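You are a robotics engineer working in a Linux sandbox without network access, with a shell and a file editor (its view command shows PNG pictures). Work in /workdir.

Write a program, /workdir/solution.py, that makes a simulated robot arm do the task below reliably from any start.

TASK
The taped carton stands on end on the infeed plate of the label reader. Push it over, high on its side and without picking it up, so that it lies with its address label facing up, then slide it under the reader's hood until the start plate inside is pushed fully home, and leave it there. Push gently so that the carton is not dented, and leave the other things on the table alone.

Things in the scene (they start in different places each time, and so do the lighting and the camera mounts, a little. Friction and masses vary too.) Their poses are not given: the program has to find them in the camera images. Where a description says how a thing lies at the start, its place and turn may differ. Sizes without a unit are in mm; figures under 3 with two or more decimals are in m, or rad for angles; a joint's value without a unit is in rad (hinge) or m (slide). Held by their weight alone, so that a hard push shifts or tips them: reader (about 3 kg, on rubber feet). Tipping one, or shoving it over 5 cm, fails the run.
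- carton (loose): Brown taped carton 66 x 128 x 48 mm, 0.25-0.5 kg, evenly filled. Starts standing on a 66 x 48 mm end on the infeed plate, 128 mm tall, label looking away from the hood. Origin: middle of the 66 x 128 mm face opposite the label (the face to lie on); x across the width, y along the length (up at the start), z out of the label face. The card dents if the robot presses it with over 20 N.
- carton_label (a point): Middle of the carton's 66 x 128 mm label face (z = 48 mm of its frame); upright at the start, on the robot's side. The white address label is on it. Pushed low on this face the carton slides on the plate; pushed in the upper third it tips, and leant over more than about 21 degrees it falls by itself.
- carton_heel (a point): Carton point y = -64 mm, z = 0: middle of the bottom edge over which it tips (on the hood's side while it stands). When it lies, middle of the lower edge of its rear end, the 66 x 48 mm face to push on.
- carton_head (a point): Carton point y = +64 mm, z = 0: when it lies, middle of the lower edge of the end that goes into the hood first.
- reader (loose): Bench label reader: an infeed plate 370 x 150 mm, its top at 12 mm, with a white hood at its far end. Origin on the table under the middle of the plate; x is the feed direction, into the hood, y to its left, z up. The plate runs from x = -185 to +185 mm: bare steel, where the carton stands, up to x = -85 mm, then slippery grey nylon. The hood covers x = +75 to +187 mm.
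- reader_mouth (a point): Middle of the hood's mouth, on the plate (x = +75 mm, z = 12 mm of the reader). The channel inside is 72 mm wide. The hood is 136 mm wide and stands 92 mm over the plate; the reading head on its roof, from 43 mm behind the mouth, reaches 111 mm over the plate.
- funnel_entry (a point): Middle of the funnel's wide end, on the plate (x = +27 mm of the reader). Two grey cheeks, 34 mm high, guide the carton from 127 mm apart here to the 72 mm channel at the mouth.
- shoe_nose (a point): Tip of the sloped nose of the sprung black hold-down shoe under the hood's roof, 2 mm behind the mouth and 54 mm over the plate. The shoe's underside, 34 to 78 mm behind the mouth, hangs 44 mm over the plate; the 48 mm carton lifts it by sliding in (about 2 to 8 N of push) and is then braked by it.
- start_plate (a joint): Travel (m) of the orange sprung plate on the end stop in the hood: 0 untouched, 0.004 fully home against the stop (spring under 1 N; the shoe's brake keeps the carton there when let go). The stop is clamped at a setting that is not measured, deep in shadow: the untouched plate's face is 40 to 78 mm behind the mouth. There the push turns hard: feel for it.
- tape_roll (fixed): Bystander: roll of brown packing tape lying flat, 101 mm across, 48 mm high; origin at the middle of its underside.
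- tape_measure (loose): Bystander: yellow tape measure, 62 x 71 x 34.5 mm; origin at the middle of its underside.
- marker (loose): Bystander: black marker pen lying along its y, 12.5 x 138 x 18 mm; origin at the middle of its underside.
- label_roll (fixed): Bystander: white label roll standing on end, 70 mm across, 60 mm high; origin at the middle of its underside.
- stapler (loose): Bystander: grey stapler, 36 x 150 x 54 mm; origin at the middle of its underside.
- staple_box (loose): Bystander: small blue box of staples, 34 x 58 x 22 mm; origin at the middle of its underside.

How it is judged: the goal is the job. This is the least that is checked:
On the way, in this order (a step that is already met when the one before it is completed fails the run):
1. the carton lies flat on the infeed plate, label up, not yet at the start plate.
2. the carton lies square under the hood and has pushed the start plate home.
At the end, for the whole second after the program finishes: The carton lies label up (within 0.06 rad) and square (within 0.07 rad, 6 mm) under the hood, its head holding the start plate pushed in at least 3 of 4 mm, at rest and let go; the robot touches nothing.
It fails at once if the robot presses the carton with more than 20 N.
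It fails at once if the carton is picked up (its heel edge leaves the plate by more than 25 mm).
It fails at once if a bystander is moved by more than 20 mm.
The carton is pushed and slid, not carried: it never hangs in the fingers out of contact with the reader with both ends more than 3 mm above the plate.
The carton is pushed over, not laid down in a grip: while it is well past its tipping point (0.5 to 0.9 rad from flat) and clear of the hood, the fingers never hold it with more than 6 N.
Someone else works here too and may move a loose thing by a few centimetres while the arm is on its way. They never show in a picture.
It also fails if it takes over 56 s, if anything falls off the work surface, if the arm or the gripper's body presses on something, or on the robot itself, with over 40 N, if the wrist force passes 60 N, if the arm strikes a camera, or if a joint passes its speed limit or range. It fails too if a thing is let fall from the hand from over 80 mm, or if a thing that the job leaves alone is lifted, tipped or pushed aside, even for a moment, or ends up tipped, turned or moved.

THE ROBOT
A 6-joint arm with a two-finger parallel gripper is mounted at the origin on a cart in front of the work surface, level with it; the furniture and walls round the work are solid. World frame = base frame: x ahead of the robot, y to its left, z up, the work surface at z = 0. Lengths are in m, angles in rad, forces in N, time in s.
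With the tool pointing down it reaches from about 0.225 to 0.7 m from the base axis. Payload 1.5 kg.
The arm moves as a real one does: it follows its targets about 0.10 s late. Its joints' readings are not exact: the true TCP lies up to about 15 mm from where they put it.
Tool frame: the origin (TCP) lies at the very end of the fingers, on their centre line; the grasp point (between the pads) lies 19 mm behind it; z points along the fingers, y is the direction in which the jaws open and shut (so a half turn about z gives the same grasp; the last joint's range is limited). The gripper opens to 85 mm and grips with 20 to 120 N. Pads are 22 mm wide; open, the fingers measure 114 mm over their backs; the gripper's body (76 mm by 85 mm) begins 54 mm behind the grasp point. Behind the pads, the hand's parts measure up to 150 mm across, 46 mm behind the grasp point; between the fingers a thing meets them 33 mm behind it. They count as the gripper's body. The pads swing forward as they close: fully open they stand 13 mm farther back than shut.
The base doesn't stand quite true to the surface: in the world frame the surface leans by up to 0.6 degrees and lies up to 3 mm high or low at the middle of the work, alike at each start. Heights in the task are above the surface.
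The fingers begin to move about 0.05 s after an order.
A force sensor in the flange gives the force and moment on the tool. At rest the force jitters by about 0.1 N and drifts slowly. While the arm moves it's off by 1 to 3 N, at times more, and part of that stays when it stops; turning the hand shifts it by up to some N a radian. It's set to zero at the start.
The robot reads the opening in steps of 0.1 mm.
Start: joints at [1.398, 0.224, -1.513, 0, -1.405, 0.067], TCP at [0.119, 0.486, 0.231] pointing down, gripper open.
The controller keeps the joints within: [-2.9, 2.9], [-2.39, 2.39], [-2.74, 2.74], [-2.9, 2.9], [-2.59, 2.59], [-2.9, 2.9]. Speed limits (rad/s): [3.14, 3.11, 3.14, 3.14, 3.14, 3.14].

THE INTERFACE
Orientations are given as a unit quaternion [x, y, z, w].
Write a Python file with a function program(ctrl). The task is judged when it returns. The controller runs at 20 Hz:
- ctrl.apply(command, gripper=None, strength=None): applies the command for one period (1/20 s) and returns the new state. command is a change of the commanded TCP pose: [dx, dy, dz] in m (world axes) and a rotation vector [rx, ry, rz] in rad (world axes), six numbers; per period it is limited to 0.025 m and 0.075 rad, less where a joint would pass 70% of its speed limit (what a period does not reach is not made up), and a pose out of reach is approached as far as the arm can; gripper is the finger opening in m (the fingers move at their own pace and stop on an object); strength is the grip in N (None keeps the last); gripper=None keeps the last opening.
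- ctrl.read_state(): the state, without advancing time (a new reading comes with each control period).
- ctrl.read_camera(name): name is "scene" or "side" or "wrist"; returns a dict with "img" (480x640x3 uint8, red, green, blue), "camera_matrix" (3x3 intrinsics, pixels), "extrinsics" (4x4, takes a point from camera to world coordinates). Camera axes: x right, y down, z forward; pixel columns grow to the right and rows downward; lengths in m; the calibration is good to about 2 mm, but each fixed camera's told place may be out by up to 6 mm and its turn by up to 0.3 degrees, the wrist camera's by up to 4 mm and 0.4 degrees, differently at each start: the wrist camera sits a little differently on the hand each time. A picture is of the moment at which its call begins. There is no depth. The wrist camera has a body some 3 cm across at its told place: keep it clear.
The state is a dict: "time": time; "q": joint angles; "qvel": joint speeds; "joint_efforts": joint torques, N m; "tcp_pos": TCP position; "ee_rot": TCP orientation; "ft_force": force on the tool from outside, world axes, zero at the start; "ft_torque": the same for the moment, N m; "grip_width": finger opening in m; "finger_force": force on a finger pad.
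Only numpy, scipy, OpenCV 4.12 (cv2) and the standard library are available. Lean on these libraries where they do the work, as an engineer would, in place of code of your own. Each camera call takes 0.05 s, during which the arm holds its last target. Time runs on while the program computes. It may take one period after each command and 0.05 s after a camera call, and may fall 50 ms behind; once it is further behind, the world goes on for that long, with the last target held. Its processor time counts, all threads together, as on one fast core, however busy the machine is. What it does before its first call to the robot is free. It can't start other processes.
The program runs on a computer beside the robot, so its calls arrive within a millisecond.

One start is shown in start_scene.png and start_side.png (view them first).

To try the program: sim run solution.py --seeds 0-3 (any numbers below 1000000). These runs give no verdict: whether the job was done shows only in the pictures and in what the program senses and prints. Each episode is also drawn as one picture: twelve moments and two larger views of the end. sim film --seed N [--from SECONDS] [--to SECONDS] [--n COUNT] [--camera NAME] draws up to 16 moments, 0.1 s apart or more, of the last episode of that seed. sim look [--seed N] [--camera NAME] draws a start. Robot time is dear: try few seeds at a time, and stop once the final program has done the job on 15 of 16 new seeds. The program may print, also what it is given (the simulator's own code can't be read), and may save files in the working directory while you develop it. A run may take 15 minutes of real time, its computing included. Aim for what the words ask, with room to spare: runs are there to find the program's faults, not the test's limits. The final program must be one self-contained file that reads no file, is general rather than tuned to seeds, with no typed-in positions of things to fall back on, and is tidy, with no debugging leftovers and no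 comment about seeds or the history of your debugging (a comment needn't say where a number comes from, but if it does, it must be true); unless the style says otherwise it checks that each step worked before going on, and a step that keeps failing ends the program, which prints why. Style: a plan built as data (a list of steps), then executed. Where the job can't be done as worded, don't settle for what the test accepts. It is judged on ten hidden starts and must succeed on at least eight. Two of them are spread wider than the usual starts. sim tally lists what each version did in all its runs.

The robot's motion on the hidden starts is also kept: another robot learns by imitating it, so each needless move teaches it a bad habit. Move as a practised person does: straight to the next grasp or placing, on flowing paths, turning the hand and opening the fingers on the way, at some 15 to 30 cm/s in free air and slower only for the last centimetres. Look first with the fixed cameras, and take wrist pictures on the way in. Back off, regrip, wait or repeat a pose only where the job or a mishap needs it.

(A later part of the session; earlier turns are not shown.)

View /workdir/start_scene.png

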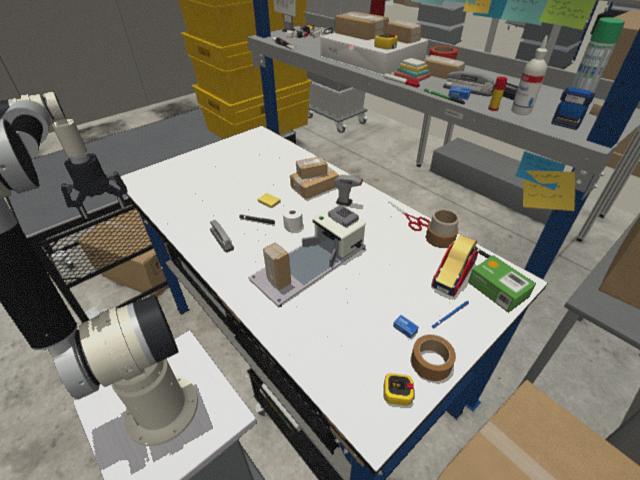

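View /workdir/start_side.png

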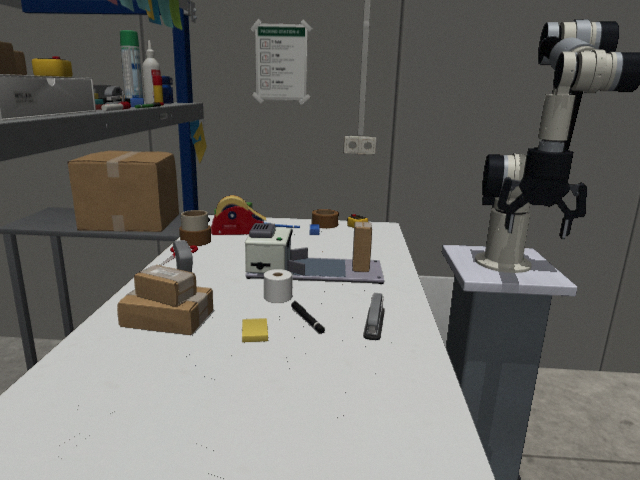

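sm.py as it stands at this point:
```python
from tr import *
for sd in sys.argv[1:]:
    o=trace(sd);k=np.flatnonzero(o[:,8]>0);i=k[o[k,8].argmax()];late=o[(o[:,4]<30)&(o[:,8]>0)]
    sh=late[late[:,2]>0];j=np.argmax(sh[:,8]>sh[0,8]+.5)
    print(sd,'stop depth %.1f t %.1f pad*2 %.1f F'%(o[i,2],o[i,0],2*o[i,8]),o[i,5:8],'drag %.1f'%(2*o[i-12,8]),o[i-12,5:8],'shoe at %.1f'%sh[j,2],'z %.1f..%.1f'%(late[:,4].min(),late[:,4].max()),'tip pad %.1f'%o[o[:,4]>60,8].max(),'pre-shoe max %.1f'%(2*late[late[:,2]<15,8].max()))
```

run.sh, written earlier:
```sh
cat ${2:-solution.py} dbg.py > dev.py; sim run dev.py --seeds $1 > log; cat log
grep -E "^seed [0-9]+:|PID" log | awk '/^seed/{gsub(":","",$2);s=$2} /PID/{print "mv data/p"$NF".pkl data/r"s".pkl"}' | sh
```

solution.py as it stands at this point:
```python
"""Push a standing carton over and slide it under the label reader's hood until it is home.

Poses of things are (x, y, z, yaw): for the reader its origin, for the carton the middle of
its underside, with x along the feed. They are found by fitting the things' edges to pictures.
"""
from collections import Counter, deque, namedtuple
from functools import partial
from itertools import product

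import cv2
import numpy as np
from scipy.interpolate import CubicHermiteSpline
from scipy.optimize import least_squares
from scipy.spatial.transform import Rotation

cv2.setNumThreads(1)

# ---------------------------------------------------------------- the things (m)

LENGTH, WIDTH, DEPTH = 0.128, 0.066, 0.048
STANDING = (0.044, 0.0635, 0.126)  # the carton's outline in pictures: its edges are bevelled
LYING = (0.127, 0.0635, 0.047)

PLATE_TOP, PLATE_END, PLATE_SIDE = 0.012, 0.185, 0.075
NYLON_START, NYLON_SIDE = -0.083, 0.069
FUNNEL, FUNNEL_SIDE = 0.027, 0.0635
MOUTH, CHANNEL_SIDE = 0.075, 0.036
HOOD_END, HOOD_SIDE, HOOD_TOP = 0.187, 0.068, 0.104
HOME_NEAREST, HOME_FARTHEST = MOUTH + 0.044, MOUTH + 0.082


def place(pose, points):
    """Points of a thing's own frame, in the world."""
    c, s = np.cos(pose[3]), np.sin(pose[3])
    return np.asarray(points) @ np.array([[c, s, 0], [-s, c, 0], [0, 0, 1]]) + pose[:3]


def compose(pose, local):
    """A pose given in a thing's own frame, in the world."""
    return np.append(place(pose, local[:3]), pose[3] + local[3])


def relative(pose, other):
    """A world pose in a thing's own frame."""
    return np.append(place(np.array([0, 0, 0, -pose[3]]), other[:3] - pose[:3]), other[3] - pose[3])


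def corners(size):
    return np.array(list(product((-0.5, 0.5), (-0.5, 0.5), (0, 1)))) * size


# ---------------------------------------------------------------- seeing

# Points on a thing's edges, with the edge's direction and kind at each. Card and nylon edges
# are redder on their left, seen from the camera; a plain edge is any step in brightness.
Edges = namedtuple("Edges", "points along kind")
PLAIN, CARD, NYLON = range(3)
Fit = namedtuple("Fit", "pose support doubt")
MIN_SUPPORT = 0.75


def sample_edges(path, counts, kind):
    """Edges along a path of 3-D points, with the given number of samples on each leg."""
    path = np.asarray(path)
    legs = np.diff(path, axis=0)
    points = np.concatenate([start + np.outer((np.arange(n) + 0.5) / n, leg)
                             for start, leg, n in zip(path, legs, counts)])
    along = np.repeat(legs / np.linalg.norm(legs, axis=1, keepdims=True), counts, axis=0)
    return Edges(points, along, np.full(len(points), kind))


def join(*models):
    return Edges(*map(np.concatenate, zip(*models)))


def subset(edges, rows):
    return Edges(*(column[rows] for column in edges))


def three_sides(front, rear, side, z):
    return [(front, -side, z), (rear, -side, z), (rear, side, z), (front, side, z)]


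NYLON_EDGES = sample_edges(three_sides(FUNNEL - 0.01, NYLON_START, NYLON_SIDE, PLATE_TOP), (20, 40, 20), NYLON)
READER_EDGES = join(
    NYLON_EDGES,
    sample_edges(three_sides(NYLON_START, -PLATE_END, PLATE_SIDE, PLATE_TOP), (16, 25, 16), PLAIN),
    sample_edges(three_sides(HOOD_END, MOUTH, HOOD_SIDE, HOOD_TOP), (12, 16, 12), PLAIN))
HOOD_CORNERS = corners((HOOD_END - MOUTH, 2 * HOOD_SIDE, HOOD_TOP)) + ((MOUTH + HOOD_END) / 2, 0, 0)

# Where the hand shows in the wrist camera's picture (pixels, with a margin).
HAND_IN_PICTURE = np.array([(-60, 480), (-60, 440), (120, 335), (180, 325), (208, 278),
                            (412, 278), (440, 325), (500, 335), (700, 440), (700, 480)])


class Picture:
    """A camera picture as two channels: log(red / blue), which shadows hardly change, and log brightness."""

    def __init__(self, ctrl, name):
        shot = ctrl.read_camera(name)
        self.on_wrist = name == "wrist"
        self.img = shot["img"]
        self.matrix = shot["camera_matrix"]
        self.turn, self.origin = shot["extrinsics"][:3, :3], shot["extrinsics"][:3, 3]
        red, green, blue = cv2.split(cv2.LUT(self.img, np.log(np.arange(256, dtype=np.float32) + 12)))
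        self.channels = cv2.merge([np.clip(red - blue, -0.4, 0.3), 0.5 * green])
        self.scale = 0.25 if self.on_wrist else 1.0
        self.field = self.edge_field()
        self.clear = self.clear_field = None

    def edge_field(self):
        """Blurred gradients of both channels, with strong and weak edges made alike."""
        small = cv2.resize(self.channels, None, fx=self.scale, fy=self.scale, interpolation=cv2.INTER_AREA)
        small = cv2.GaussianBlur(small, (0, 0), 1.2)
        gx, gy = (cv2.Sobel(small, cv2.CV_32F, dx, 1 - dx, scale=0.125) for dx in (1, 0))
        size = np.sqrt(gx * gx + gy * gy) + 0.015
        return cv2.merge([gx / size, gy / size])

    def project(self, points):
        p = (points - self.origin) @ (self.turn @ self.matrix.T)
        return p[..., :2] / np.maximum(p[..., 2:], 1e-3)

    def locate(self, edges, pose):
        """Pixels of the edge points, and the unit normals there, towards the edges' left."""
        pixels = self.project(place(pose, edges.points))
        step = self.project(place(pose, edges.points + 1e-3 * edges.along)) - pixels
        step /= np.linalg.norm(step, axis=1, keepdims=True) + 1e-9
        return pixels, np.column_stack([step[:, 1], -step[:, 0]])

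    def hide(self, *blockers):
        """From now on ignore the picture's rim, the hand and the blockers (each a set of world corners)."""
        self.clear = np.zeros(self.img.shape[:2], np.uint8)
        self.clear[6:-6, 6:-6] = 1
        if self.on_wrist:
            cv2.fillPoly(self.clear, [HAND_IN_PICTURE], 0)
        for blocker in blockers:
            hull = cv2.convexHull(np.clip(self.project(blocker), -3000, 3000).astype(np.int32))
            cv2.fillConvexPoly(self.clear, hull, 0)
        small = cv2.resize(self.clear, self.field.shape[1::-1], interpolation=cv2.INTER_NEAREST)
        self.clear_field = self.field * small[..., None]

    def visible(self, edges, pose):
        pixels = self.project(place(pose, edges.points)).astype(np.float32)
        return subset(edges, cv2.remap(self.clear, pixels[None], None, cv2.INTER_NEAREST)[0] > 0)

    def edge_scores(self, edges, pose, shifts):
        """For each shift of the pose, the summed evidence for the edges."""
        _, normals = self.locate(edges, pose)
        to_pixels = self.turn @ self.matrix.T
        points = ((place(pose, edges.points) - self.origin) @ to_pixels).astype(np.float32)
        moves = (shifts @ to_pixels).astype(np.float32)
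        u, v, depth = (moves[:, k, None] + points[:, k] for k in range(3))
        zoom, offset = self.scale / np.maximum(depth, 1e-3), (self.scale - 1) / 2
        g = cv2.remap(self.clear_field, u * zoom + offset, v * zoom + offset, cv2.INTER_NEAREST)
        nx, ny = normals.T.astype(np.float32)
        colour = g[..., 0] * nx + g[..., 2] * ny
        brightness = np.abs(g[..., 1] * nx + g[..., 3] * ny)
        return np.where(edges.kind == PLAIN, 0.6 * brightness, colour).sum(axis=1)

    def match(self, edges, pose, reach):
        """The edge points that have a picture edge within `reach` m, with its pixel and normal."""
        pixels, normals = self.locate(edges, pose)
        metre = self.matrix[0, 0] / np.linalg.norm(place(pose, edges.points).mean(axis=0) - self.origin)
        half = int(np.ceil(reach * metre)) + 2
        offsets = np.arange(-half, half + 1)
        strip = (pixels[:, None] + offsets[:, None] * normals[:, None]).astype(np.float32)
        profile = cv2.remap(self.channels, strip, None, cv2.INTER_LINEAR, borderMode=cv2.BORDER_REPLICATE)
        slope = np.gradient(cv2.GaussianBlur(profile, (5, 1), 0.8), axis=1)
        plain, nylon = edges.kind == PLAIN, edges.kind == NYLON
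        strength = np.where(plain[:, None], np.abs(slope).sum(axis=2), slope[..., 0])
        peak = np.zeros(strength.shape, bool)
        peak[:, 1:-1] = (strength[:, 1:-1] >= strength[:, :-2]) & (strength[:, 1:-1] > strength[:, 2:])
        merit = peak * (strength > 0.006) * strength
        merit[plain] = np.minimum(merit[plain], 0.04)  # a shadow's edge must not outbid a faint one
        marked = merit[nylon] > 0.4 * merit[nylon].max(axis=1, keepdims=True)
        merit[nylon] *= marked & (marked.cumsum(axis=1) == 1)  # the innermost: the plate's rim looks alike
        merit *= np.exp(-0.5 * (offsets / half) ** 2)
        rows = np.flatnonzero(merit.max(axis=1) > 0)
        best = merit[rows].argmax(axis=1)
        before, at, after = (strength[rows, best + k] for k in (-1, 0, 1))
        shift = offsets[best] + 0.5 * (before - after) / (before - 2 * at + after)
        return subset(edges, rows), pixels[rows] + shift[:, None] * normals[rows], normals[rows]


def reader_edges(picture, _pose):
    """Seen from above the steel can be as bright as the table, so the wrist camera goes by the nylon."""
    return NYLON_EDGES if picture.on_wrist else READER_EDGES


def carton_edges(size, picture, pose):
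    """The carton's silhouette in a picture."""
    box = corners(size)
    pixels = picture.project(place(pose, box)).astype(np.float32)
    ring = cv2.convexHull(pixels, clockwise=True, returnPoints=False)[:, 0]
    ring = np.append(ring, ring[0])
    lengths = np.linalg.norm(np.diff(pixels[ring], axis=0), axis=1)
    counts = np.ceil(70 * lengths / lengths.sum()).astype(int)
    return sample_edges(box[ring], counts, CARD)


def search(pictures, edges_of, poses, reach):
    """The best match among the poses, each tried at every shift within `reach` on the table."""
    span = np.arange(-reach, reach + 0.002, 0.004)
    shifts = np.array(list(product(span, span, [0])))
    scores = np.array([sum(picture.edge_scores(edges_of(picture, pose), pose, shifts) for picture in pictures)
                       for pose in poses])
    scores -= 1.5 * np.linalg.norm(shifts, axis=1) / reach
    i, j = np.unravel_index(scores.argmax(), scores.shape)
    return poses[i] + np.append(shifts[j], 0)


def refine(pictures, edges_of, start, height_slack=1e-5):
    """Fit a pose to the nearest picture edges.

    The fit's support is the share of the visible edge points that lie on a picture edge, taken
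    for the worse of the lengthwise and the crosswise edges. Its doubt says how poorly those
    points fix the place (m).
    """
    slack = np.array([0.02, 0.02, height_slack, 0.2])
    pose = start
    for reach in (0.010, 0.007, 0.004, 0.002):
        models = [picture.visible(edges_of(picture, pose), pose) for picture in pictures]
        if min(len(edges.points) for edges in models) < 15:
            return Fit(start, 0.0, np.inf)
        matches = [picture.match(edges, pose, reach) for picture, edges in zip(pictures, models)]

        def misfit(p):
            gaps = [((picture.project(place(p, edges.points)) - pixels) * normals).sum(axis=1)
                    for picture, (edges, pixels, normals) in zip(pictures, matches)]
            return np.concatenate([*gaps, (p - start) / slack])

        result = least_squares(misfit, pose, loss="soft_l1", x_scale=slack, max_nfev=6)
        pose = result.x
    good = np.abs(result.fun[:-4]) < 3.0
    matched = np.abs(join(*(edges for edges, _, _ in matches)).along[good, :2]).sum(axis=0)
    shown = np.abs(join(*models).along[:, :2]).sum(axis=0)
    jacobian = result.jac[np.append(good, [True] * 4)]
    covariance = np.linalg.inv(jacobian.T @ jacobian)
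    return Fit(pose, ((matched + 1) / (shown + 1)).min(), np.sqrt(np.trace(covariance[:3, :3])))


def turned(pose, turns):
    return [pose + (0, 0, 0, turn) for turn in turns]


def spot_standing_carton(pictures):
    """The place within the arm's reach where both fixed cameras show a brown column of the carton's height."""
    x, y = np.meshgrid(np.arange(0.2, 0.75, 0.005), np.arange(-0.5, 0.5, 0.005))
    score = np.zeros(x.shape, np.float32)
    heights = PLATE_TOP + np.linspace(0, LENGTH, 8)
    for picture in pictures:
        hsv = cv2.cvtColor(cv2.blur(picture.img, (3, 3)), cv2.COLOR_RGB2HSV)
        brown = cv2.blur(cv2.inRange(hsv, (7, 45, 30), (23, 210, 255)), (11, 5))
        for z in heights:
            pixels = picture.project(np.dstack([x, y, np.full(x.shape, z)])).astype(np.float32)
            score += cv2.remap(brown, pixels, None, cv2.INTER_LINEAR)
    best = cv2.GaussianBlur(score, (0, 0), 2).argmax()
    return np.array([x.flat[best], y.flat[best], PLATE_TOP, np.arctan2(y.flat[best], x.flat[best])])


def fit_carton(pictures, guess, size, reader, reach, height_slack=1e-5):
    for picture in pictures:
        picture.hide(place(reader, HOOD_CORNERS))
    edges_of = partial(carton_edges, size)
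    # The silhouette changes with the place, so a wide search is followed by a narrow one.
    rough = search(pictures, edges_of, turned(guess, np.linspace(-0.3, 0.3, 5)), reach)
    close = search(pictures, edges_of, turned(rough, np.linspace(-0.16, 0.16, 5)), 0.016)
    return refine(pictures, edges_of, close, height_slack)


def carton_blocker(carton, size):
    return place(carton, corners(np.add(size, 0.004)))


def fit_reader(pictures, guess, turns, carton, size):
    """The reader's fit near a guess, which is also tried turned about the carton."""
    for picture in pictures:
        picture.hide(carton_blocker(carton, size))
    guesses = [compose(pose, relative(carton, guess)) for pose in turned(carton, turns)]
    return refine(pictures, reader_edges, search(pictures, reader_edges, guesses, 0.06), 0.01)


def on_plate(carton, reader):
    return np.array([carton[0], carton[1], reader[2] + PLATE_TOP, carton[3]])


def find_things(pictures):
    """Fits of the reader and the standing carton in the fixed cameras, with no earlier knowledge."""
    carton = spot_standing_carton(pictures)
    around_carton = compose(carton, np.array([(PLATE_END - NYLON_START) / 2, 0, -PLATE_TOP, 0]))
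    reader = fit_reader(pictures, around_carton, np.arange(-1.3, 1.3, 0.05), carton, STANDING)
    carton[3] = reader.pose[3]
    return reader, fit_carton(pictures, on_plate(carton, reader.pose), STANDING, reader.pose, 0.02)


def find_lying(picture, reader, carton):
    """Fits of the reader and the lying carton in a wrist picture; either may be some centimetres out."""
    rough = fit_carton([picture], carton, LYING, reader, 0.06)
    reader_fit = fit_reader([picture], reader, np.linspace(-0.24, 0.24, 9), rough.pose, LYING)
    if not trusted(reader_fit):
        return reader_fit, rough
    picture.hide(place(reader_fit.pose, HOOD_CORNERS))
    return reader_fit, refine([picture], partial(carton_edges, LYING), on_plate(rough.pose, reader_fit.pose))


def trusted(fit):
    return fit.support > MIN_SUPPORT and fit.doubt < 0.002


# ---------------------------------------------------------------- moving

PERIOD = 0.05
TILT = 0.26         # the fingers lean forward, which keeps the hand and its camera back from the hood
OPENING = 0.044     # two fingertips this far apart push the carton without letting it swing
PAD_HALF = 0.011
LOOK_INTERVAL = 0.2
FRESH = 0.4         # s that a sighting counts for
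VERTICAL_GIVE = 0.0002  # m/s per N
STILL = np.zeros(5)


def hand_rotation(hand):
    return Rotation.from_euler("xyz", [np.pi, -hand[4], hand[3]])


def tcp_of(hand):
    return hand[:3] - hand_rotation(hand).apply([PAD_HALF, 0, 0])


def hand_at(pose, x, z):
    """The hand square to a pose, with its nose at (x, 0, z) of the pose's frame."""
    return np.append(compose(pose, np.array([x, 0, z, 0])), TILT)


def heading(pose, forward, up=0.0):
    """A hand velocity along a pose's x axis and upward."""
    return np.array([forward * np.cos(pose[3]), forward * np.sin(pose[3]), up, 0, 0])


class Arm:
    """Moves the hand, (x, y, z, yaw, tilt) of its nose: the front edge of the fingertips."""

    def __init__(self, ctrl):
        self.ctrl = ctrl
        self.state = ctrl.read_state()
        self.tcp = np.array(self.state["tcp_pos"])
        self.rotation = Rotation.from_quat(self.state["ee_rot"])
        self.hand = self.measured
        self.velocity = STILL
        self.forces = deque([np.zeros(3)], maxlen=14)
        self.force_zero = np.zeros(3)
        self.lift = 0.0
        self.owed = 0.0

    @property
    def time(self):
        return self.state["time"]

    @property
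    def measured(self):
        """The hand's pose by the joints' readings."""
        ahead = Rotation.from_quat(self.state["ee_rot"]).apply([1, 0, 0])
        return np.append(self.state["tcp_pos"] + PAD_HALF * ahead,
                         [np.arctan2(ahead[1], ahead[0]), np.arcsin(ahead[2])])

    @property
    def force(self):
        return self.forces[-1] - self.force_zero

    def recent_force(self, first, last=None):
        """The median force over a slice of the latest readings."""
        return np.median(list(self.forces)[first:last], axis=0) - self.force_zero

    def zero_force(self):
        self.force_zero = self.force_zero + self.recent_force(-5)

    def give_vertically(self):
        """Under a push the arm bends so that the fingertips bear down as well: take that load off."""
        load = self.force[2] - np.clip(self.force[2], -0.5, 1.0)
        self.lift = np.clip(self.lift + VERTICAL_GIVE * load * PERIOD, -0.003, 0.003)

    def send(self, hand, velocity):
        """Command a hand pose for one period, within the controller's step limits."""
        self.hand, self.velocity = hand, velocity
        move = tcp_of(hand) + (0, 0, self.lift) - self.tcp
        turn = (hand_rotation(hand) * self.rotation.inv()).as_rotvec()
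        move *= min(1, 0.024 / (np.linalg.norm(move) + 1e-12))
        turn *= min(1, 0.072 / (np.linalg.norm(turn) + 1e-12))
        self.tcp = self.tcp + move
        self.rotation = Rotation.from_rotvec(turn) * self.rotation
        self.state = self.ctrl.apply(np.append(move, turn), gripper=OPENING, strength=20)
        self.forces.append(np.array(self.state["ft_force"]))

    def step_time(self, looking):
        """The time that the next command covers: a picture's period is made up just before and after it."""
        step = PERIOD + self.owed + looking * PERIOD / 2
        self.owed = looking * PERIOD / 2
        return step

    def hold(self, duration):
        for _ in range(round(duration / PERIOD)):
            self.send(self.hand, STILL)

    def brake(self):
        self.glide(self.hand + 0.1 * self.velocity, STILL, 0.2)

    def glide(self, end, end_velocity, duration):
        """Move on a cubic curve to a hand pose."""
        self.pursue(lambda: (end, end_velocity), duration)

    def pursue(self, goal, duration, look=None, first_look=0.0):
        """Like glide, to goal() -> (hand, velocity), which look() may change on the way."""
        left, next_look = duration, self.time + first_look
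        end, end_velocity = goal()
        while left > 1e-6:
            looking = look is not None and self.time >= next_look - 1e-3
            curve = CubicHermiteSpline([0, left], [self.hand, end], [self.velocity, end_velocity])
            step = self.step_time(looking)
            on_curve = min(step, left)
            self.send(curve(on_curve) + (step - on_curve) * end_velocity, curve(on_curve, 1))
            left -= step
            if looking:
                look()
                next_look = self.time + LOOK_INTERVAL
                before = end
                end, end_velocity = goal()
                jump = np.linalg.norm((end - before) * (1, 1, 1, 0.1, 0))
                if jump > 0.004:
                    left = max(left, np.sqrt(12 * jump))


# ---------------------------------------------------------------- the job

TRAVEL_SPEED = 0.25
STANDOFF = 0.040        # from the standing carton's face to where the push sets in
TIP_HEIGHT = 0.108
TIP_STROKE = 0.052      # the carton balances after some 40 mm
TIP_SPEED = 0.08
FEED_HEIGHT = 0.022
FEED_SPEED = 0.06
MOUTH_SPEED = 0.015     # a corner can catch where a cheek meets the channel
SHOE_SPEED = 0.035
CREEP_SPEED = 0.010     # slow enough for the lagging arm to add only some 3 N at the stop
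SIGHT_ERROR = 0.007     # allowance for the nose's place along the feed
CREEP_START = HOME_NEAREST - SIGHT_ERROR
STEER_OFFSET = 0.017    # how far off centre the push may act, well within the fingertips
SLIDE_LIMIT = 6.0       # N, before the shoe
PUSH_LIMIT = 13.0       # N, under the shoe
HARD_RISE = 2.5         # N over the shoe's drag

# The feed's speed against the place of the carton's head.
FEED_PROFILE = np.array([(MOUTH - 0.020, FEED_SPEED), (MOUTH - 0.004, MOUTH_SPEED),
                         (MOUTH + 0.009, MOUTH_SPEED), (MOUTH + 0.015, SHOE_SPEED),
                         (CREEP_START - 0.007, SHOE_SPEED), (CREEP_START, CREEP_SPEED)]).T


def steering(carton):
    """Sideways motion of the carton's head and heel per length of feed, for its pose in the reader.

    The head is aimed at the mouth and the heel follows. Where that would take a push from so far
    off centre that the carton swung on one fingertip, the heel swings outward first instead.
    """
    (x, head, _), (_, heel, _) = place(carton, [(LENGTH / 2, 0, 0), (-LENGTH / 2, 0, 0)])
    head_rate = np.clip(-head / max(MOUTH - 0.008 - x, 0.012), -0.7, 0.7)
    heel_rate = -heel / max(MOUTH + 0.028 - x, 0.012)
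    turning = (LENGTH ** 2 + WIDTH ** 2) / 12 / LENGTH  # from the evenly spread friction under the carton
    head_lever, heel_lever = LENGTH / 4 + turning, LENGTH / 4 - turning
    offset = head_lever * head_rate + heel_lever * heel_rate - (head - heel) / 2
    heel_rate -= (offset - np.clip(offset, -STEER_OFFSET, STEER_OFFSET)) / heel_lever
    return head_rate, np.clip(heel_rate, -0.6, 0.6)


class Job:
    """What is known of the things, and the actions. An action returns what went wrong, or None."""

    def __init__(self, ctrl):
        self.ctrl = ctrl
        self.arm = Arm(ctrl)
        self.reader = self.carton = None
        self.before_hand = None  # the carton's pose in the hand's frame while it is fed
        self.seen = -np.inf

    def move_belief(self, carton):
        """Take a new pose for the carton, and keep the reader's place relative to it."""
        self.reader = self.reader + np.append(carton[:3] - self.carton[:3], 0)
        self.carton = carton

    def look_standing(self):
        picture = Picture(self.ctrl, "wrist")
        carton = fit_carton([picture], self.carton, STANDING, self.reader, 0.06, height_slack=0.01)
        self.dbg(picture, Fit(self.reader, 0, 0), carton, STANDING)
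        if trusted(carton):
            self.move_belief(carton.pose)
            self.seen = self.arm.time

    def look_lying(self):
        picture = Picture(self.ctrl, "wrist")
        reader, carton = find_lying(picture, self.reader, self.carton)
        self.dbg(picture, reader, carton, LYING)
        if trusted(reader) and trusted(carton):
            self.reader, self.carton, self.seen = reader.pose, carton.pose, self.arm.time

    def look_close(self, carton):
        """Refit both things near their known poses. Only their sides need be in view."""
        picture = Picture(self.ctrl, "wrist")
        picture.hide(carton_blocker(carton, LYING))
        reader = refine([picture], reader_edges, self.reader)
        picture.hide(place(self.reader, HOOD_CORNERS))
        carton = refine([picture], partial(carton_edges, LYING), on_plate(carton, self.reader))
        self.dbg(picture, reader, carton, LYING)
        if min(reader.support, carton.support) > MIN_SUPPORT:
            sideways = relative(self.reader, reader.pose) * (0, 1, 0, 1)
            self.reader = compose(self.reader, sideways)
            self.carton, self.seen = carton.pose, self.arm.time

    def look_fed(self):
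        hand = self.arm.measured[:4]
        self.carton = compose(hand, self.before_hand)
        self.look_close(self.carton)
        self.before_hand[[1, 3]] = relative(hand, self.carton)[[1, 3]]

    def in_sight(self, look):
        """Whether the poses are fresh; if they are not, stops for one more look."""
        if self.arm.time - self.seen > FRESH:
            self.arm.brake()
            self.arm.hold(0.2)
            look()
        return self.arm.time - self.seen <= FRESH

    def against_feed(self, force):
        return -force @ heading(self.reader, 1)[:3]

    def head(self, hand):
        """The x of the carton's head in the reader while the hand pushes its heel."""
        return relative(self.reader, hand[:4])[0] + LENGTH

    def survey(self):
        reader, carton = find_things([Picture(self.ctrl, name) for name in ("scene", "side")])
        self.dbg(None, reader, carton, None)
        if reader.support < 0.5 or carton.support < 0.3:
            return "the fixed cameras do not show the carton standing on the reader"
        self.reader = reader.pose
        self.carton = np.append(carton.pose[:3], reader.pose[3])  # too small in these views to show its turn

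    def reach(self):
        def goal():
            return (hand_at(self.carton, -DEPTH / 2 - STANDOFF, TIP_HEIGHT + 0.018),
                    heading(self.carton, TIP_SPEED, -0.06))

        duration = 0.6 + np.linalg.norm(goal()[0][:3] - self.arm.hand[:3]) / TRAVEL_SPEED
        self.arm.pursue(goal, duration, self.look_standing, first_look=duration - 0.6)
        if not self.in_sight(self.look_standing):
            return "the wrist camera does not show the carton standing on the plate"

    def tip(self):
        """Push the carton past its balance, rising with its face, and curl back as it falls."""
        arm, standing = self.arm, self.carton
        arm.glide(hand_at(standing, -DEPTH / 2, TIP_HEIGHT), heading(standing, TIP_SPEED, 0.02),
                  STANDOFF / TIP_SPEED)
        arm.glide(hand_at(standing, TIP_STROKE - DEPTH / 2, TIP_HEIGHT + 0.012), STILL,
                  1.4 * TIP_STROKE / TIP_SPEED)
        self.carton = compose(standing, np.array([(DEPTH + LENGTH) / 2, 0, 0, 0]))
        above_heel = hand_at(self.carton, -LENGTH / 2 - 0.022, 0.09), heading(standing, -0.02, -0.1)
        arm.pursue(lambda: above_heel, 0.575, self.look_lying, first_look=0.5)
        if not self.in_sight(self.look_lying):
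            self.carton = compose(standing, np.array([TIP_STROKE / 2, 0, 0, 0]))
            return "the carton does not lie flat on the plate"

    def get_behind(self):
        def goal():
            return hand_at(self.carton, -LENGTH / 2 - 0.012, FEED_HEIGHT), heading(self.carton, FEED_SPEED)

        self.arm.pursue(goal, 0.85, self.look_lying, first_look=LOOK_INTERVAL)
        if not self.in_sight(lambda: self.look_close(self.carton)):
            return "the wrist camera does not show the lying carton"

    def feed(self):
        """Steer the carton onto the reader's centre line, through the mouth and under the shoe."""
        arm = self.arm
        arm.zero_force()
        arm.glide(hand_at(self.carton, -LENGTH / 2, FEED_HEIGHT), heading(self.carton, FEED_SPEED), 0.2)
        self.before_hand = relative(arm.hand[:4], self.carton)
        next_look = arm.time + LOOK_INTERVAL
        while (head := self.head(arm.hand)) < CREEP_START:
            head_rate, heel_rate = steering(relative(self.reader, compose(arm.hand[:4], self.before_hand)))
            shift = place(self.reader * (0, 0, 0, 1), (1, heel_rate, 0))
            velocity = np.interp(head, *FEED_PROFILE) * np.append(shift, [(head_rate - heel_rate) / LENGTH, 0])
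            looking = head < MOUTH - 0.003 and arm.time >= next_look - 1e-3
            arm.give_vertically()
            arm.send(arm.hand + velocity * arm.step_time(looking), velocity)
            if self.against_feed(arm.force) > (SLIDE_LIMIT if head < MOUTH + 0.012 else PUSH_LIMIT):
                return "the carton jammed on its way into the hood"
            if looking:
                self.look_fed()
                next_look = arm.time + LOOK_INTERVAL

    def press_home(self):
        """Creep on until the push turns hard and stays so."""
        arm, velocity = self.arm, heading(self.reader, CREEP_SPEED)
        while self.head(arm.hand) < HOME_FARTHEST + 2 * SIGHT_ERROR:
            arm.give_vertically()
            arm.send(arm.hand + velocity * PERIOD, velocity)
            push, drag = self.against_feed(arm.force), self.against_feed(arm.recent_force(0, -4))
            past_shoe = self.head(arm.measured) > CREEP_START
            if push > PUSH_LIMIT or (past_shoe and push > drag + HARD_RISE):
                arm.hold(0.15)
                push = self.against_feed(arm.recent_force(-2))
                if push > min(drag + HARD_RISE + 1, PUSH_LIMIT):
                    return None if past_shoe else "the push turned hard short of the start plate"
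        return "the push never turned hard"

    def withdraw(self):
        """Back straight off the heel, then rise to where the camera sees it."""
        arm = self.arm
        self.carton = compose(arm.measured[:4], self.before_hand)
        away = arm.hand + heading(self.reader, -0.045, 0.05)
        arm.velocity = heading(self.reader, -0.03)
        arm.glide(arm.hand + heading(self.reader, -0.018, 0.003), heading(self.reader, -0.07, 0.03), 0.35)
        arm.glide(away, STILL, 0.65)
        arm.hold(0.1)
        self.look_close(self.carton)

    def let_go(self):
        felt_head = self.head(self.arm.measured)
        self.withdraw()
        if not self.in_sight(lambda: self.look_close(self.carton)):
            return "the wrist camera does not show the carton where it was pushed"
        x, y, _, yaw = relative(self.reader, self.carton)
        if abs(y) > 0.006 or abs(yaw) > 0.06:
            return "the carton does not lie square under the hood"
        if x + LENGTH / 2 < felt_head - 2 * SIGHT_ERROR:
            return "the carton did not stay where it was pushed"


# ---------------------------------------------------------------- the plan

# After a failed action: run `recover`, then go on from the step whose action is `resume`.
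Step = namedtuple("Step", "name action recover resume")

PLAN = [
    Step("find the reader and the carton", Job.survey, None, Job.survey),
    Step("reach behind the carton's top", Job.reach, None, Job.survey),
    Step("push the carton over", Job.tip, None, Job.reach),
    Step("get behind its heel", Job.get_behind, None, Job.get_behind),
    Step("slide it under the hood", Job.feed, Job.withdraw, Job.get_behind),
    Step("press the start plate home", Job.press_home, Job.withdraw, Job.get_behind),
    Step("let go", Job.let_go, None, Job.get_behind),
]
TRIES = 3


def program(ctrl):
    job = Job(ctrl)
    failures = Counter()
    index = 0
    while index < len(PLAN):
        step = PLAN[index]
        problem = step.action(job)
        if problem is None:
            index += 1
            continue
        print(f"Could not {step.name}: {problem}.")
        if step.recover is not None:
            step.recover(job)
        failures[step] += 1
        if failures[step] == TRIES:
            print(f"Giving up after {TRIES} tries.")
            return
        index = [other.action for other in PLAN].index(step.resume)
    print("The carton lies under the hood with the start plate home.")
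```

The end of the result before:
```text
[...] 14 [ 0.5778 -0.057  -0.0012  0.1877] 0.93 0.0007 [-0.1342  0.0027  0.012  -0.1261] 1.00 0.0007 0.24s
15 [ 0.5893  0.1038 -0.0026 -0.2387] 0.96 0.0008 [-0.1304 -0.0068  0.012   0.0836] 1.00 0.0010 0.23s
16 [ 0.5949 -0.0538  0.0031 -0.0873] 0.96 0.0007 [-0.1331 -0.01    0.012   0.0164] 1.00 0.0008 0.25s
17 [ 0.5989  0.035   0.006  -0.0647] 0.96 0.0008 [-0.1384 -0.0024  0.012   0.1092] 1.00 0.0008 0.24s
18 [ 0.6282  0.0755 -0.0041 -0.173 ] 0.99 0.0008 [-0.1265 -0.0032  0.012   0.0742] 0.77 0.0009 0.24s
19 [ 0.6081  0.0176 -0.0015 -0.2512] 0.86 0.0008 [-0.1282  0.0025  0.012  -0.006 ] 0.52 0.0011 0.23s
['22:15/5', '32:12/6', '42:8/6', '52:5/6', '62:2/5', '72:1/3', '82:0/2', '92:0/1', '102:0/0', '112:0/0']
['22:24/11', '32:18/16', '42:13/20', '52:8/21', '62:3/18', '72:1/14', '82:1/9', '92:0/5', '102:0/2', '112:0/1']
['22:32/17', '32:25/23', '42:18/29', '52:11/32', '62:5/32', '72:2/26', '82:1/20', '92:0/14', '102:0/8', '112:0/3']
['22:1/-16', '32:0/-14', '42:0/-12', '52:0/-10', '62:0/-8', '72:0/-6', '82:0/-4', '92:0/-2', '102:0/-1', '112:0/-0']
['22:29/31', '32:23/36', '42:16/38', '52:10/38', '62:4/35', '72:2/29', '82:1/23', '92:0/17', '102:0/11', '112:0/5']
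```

```bash
cd /workdir; sed -i 's/max(MOUTH - 0.008 - x, 0.012)/max(MOUTH - 0.010 - x, 0.008)/; s/max(MOUTH + 0.028 - x, 0.012)/max(MOUTH + 0.028 - x, 0.008)/' motion.py; cat vision.py motion.py > solution.py
sed -i 's/n=st\[.tcp_pos.\]+Rot/n=st["tcp_pos"]+Rot/' tr.py; sh run.sh 9,11,12,15 | grep -v drawn; python3 sm.py 9 11 12 15
```

```text
seed 9: ran (14.56 s, 0.21 s of it while the program computed)
  peaks (forces smoothed over 0.04 s; joint_speed as a share of its limit): {'wrist_N': 11.97, 'joint_speed': 0.29}
  printed:
      t0.05 [ 0.6171  0.0678 -0.0077  0.1407] 0.99 0.0007 [-0.1334  0.0052  0.012  -0.0721] 1.00 0.0008 head y 0.6 None
      t2.31 [ 0.6171  0.0678 -0.0077  0.1407] 0.00 0.0000 [-0.1229 -0.013   0.0144  0.0588] 1.00 0.0032 head y -9.3 None
      t2.56 [ 0.6171  0.0678 -0.0077  0.1407] 0.00 0.0000 [-0.1274 -0.0093  0.0242  0.0575] 1.00 0.0010 head y -5.7 None
      t2.81 [0.625  0.0542 0.0045 0.1407] 0.00 0.0000 [-0.1351  0.0062  0.0157  0.0658] 0.94 0.0008 head y 10.4 None
      t3.06 [0.6231 0.055  0.0082 0.1407] 0.00 0.0000 [-0.1355  0.0056  0.0114  0.0887] 0.94 0.0005 head y 11.3 None
      t5.21 [0.6191 0.0555 0.008  0.1475] 1.00 0.0004 [-0.0392  0.0128  0.012   0.0816] 1.00 0.0002 head y 18.0 None
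      t5.46 [0.619  0.0556 0.0082 0.1471] 1.00 0.0004 [-0.0384  0.0128  0.012   0.0817] 1.00 0.0002 head y 18.1 None
      t5.71 [0.6188 0.0557 0.0086 0.147 ] 1.00 0.0003 [-0.0383  0.0129  0.012   0.0821] 1.00 0.0002 head y 18.1 None
      t5.96 [0.6186 0.0557 0.0088 0.1462] 1.00 0.0003 [-0.0391  0.0128  0.012   0.0822] 0.93 0.0003 head y 18.0 None
      t6.56 [0.6183 0.0555 0.0088 0.1449] 1.00 0.0002 [-0.0277  0.0126  0.012   0.0171] 1.00 0.0200 head y 13.7 [ 0.064 -0.    -0.022  0.   ]
      t6.81 [0.618  0.0556 0.0088 0.1458] 1.00 0.0003 [-0.0126  0.011   0.012  -0.0599] 1.00 0.0200 head y 7.2 [ 0.064   0.0004 -0.022   0.0022]
      t7.06 [0.6179 0.0556 0.0088 0.1436] 1.00 0.0003 [ 0.0004  0.0085  0.012  -0.0945] 0.97 0.0200 head y 2.5 [ 0.064   0.0004 -0.022   0.0025]
      t7.31 [0.6177 0.0555 0.0088 0.1438] 1.00 0.0004 [ 0.0076  0.008   0.012  -0.0743] 0.94 0.0200 head y 3.2 [ 0.064   0.0002 -0.022  -0.0015]
      t13.16 [0.6187 0.0551 0.0088 0.1418] 1.00 0.0200 [ 0.0741  0.0007  0.012  -0.0032] 1.00 0.0005 head y 0.5 [ 0.064   0.0005 -0.022   0.002 ]
    The carton lies under the hood with the start plate home.
    PID 1963
seed 11: ran (14.33 s, 0.18 s of it while the program computed)
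  peaks (forces smoothed over 0.04 s; joint_speed as a share of its limit): {'wrist_N': 12.43, 'joint_speed': 0.24}
  printed:
      t0.05 [ 0.5543  0.1116  0.0016 -0.2384] 0.74 0.0007 [-0.1498  0.0117  0.012  -0.4308] 0.86 0.0012 head y -15.0 None
      t1.73 [ 0.5543  0.1116  0.0016 -0.2384] 0.00 0.0000 [-0.1407  0.0064 -0.0015 -0.0905] 1.00 0.0025 head y 0.6 None
      t1.98 [ 0.5543  0.1116  0.0016 -0.2384] 0.00 0.0000 [-0.1457  0.0109  0.006  -0.0972] 1.00 0.0012 head y 4.7 None
      t2.23 [ 0.5581  0.1098 -0.0045 -0.2384] 0.00 0.0000 [-0.152   0.0136  0.0152 -0.1079] 0.95 0.0008 head y 6.8 None
      t2.48 [ 0.5564  0.1122 -0.0013 -0.2384] 0.00 0.0000 [-0.153   0.0143  0.0147 -0.0781] 0.97 0.0004 head y 9.3 None
      t2.73 [ 0.5539  0.1155  0.0014 -0.2384] 0.00 0.0000 [-0.1514  0.0129  0.0147 -0.0661] 1.00 0.0003 head y 8.6 None
      t4.83 [ 0.5469  0.1235  0.0017 -0.2288] 1.00 0.0004 [-0.0502  0.0012  0.012  -0.0737] 1.00 0.0003 head y -3.5 None
      t5.08 [ 0.5471  0.1234  0.0012 -0.2283] 1.00 0.0004 [-0.0494  0.0012  0.012  -0.0758] 1.00 0.0003 head y -3.6 None
      t5.33 [ 0.5473  0.1238  0.0018 -0.2282] 1.00 0.0004 [-0.0493  0.0011  0.012  -0.0766] 1.00 0.0003 head y -3.8 None
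      t5.58 [ 0.5473  0.1231  0.0023 -0.2288] 1.00 0.0003 [-0.0499  0.0013  0.012  -0.0763] 0.97 0.0003 head y -3.6 None
      t6.18 [ 0.5476  0.1232  0.0023 -0.2265] 1.00 0.0002 [-0.0406  0.0009  0.012  -0.0702] 0.94 0.0200 head y -3.6 [ 0.064 -0.    -0.022 -0.   ]
      t6.43 [ 0.5474  0.1229  0.0023 -0.2262] 1.00 0.0002 [-0.0253  0.0017  0.012  -0.0535] 0.54 0.0200 head y -1.8 [ 0.064  -0.0002 -0.022  -0.0034]
      t6.68 [ 0.5472  0.1226  0.0023 -0.2264] 1.00 0.0002 [-0.0102  0.0021  0.012  -0.0336] 0.46 0.0200 head y -0.1 [ 0.064  -0.0002 -0.022  -0.0034]
      t6.93 [ 0.5465  0.1226  0.0023 -0.2252] 1.00 0.0006 [ 0.0028  0.0025  0.012  -0.0222] 0.37 0.0201 head y 1.1 [ 0.064  -0.0002 -0.022  -0.0034]
      t12.93 [ 0.5469  0.1215  0.0023 -0.2276] 1.00 0.0200 [ 0.0704  0.0026  0.012  -0.0046] 0.95 0.0005 head y 2.3 [ 0.064  -0.0002 -0.022  -0.0034]
    The carton lies under the hood with the start plate home.
    PID 1965
seed 12: ran (12.22 s, 0.17 s of it while the program computed)
  peaks (forces smoothed over 0.04 s; joint_speed as a share of its limit): {'wrist_N': 14.46, 'joint_speed': 0.31}
  printed:
      t0.05 [ 0.5204  0.1962 -0.0009 -0.1622] 0.98 0.0007 [-0.1363 -0.0027  0.012  -0.0706] 1.00 0.0011 head y -7.2 None
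      t1.52 [ 0.5204  0.1962 -0.0009 -0.1622] 0.00 0.0000 [-0.1332  0.0053  0.0136 -0.0931] 1.00 0.0022 head y -0.7 None
      t1.77 [ 0.5204  0.1962 -0.0009 -0.1622] 0.00 0.0000 [-0.137   0.0071  0.025  -0.0864] 1.00 0.0009 head y 1.5 None
      t2.02 [ 0.5213  0.2059  0.0122 -0.1622] 0.00 0.0000 [-0.1353 -0.0049  0.0085 -0.0709] 1.00 0.0007 head y -9.5 None
      t2.27 [ 0.5219  0.2035  0.0087 -0.1622] 0.00 0.0000 [-0.1372 -0.0031  0.0113 -0.0745] 0.97 0.0004 head y -7.9 None
      t4.38 [ 0.5241  0.2054  0.0077 -0.1531] 1.00 0.0004 [-0.047  -0.0109  0.012  -0.0798] 1.00 0.0002 head y -16.0 None
      t4.62 [ 0.524   0.2055  0.008  -0.1531] 1.00 0.0004 [-0.0464 -0.011   0.012  -0.0797] 1.00 0.0002 head y -16.1 None
      t4.88 [ 0.524   0.2054  0.0082 -0.1539] 1.00 0.0003 [-0.0464 -0.011   0.012  -0.0785] 1.00 0.0002 head y -16.1 None
      t5.12 [ 0.5239  0.2053  0.0085 -0.1538] 1.00 0.0003 [-0.0471 -0.0111  0.012  -0.0802] 0.93 0.0002 head y -16.2 None
      t5.72 [ 0.5237  0.2049  0.0085 -0.1519] 1.00 0.0002 [-0.0372 -0.0104  0.012  -0.0503] 1.00 0.0200 head y -13.6 [ 0.064 -0.    -0.022  0.   ]
      t5.97 [ 0.5237  0.2047  0.0085 -0.1506] 1.00 0.0002 [-0.0222 -0.008   0.012  -0.0063] 1.00 0.0200 head y -8.4 [ 0.064  -0.0005 -0.022  -0.0069]
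      t6.22 [ 0.5236  0.2044  0.0085 -0.1496] 1.00 0.0002 [-0.0072 -0.0046  0.012   0.0249] 1.00 0.0200 head y -3.0 [ 0.064  -0.0005 -0.022  -0.0074]
      t6.47 [ 0.5235  0.2042  0.0085 -0.1516] 1.00 0.0004 [ 0.0038 -0.0015  0.012   0.0358] 1.00 0.0200 head y 0.7 [ 0.064  -0.0006 -0.022  -0.0077]
      t10.82 [ 0.5237  0.204   0.0085 -0.1533] 1.00 0.0200 [0.057  0.0014 0.012  0.0014] 1.00 0.0004 head y 1.5 [ 0.064  -0.0005 -0.022  -0.0054]
    The carton lies under the hood with the start plate home.
    PID 1967
seed 15: ran (15.93 s, 0.18 s of it while the program computed)
  peaks (forces smoothed over 0.04 s; joint_speed as a share of its limit): {'wrist_N': 12.05, 'joint_speed': 0.2}
  printed:
      t0.05 [ 0.5894  0.1038 -0.0026 -0.2384] 0.96 0.0008 [-0.1305 -0.0068  0.012   0.0854] 1.00 0.0010 head y -1.3 None
      t1.98 [ 0.5894  0.1038 -0.0026 -0.2384] 0.00 0.0000 [-0.1142 -0.0097 -0.0043 -0.0644] 1.00 0.0030 head y -13.8 None
      t2.23 [ 0.5894  0.1038 -0.0026 -0.2384] 0.00 0.0000 [-0.1221 -0.003   0.0151 -0.0541] 1.00 0.0017 head y -6.4 None
      t2.48 [ 0.5984  0.1055  0.0005 -0.2384] 0.00 0.0000 [-0.1319 -0.0055  0.012  -0.0125] 1.00 0.0009 head y -6.3 None
      t2.73 [ 0.5973  0.1071  0.0004 -0.2384] 0.00 0.0000 [-0.1332 -0.0048  0.0178 -0.0204] 0.94 0.0005 head y -6.1 None
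      t2.98 [ 0.5951  0.1097  0.0063 -0.2384] 0.00 0.0000 [-0.1329 -0.0064  0.0153 -0.0166] 1.00 0.0003 head y -7.4 None
      t3.23 [ 0.5928  0.1107  0.0095 -0.2384] 0.00 0.0000 [-0.1305 -0.0068  0.0119 -0.0155] 1.00 0.0004 head y -7.8 None
      t5.28 [ 0.597   0.1116  0.0073 -0.2193] 1.00 0.0004 [-0.0431 -0.0086  0.012  -0.032 ] 1.00 0.0002 head y -10.6 None
      t5.53 [ 0.5973  0.1112  0.0066 -0.22  ] 1.00 0.0004 [-0.0424 -0.0085  0.012  -0.031 ] 1.00 0.0003 head y -10.5 None
      t5.78 [ 0.5976  0.1114  0.0071 -0.22  ] 1.00 0.0003 [-0.0423 -0.0087  0.012  -0.0307] 1.00 0.0003 head y -10.7 None
      t6.03 [ 0.5977  0.1106  0.0074 -0.2207] 1.00 0.0003 [-0.0428 -0.0087  0.012  -0.0317] 0.93 0.0003 head y -10.7 None
      t6.63 [ 0.5981  0.1109  0.0074 -0.2173] 1.00 0.0003 [-0.0325 -0.0072  0.012  -0.027 ] 1.00 0.0200 head y -8.9 [ 0.064  0.    -0.022  0.   ]
      t6.88 [ 0.5978  0.1107  0.0074 -0.2165] 1.00 0.0003 [-0.0179 -0.0048  0.012  -0.0062] 0.86 0.0200 head y -5.2 [ 0.064  -0.0009 -0.022  -0.0056]
      t7.13 [ 0.5972  0.1106  0.0074 -0.2158] 1.00 0.0003 [-0.003  -0.002   0.012   0.0166] 0.54 0.0200 head y -0.9 [ 0.064  -0.0009 -0.022  -0.0062]
      t7.38 [ 0.5975  0.11    0.0074 -0.2228] 1.00 0.0200 [ 0.005  -0.0005  0.012   0.0281] 0.40 0.0201 head y 1.3 [ 0.064  -0.0009 -0.022  -0.0062]
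      t14.53 [ 0.5974  0.1095  0.0074 -0.2153] 1.00 0.0200 [ 0.0858  0.0022  0.012  -0.0021] 0.87 0.0005 head y 2.1 [ 0.064  -0.0009 -0.022  -0.0062]
    The carton lies under the hood with the start plate home.
    PID 1968
4 run
9 stop depth 63.8 t 12.1 pad*2 9.8 F [10.27 -1.07  6.54] drag 3.7 [ 3.75 -0.21  1.34] shoe at 21.2 z 22.4..23.1 tip pad 0.4 pre-shoe max 1.2
11 stop depth 63.4 t 11.8 pad*2 10.9 F [10.59 -0.24  6.19] drag 4.2 [ 4.04 -0.8  -0.21] shoe at 25.4 z 22.5..23.7 tip pad 0.8 pre-shoe max 3.3
12 stop depth 46.4 t 9.7 pad*2 12.2 F [12.16  0.05  8.2 ] drag 5.7 [ 5.61 -0.01  4.04] shoe at 21.9 z 22.5..23.5 tip pad 0.7 pre-shoe max 4.4
15 stop depth 76.0 t 13.4 pad*2 10.7 F [10.62 -0.94  5.6 ] drag 4.6 [ 4.29 -0.76 -0.02] shoe at 22.4 z 22.6..24.0 tip pad 0.6 pre-shoe max 4.0
```

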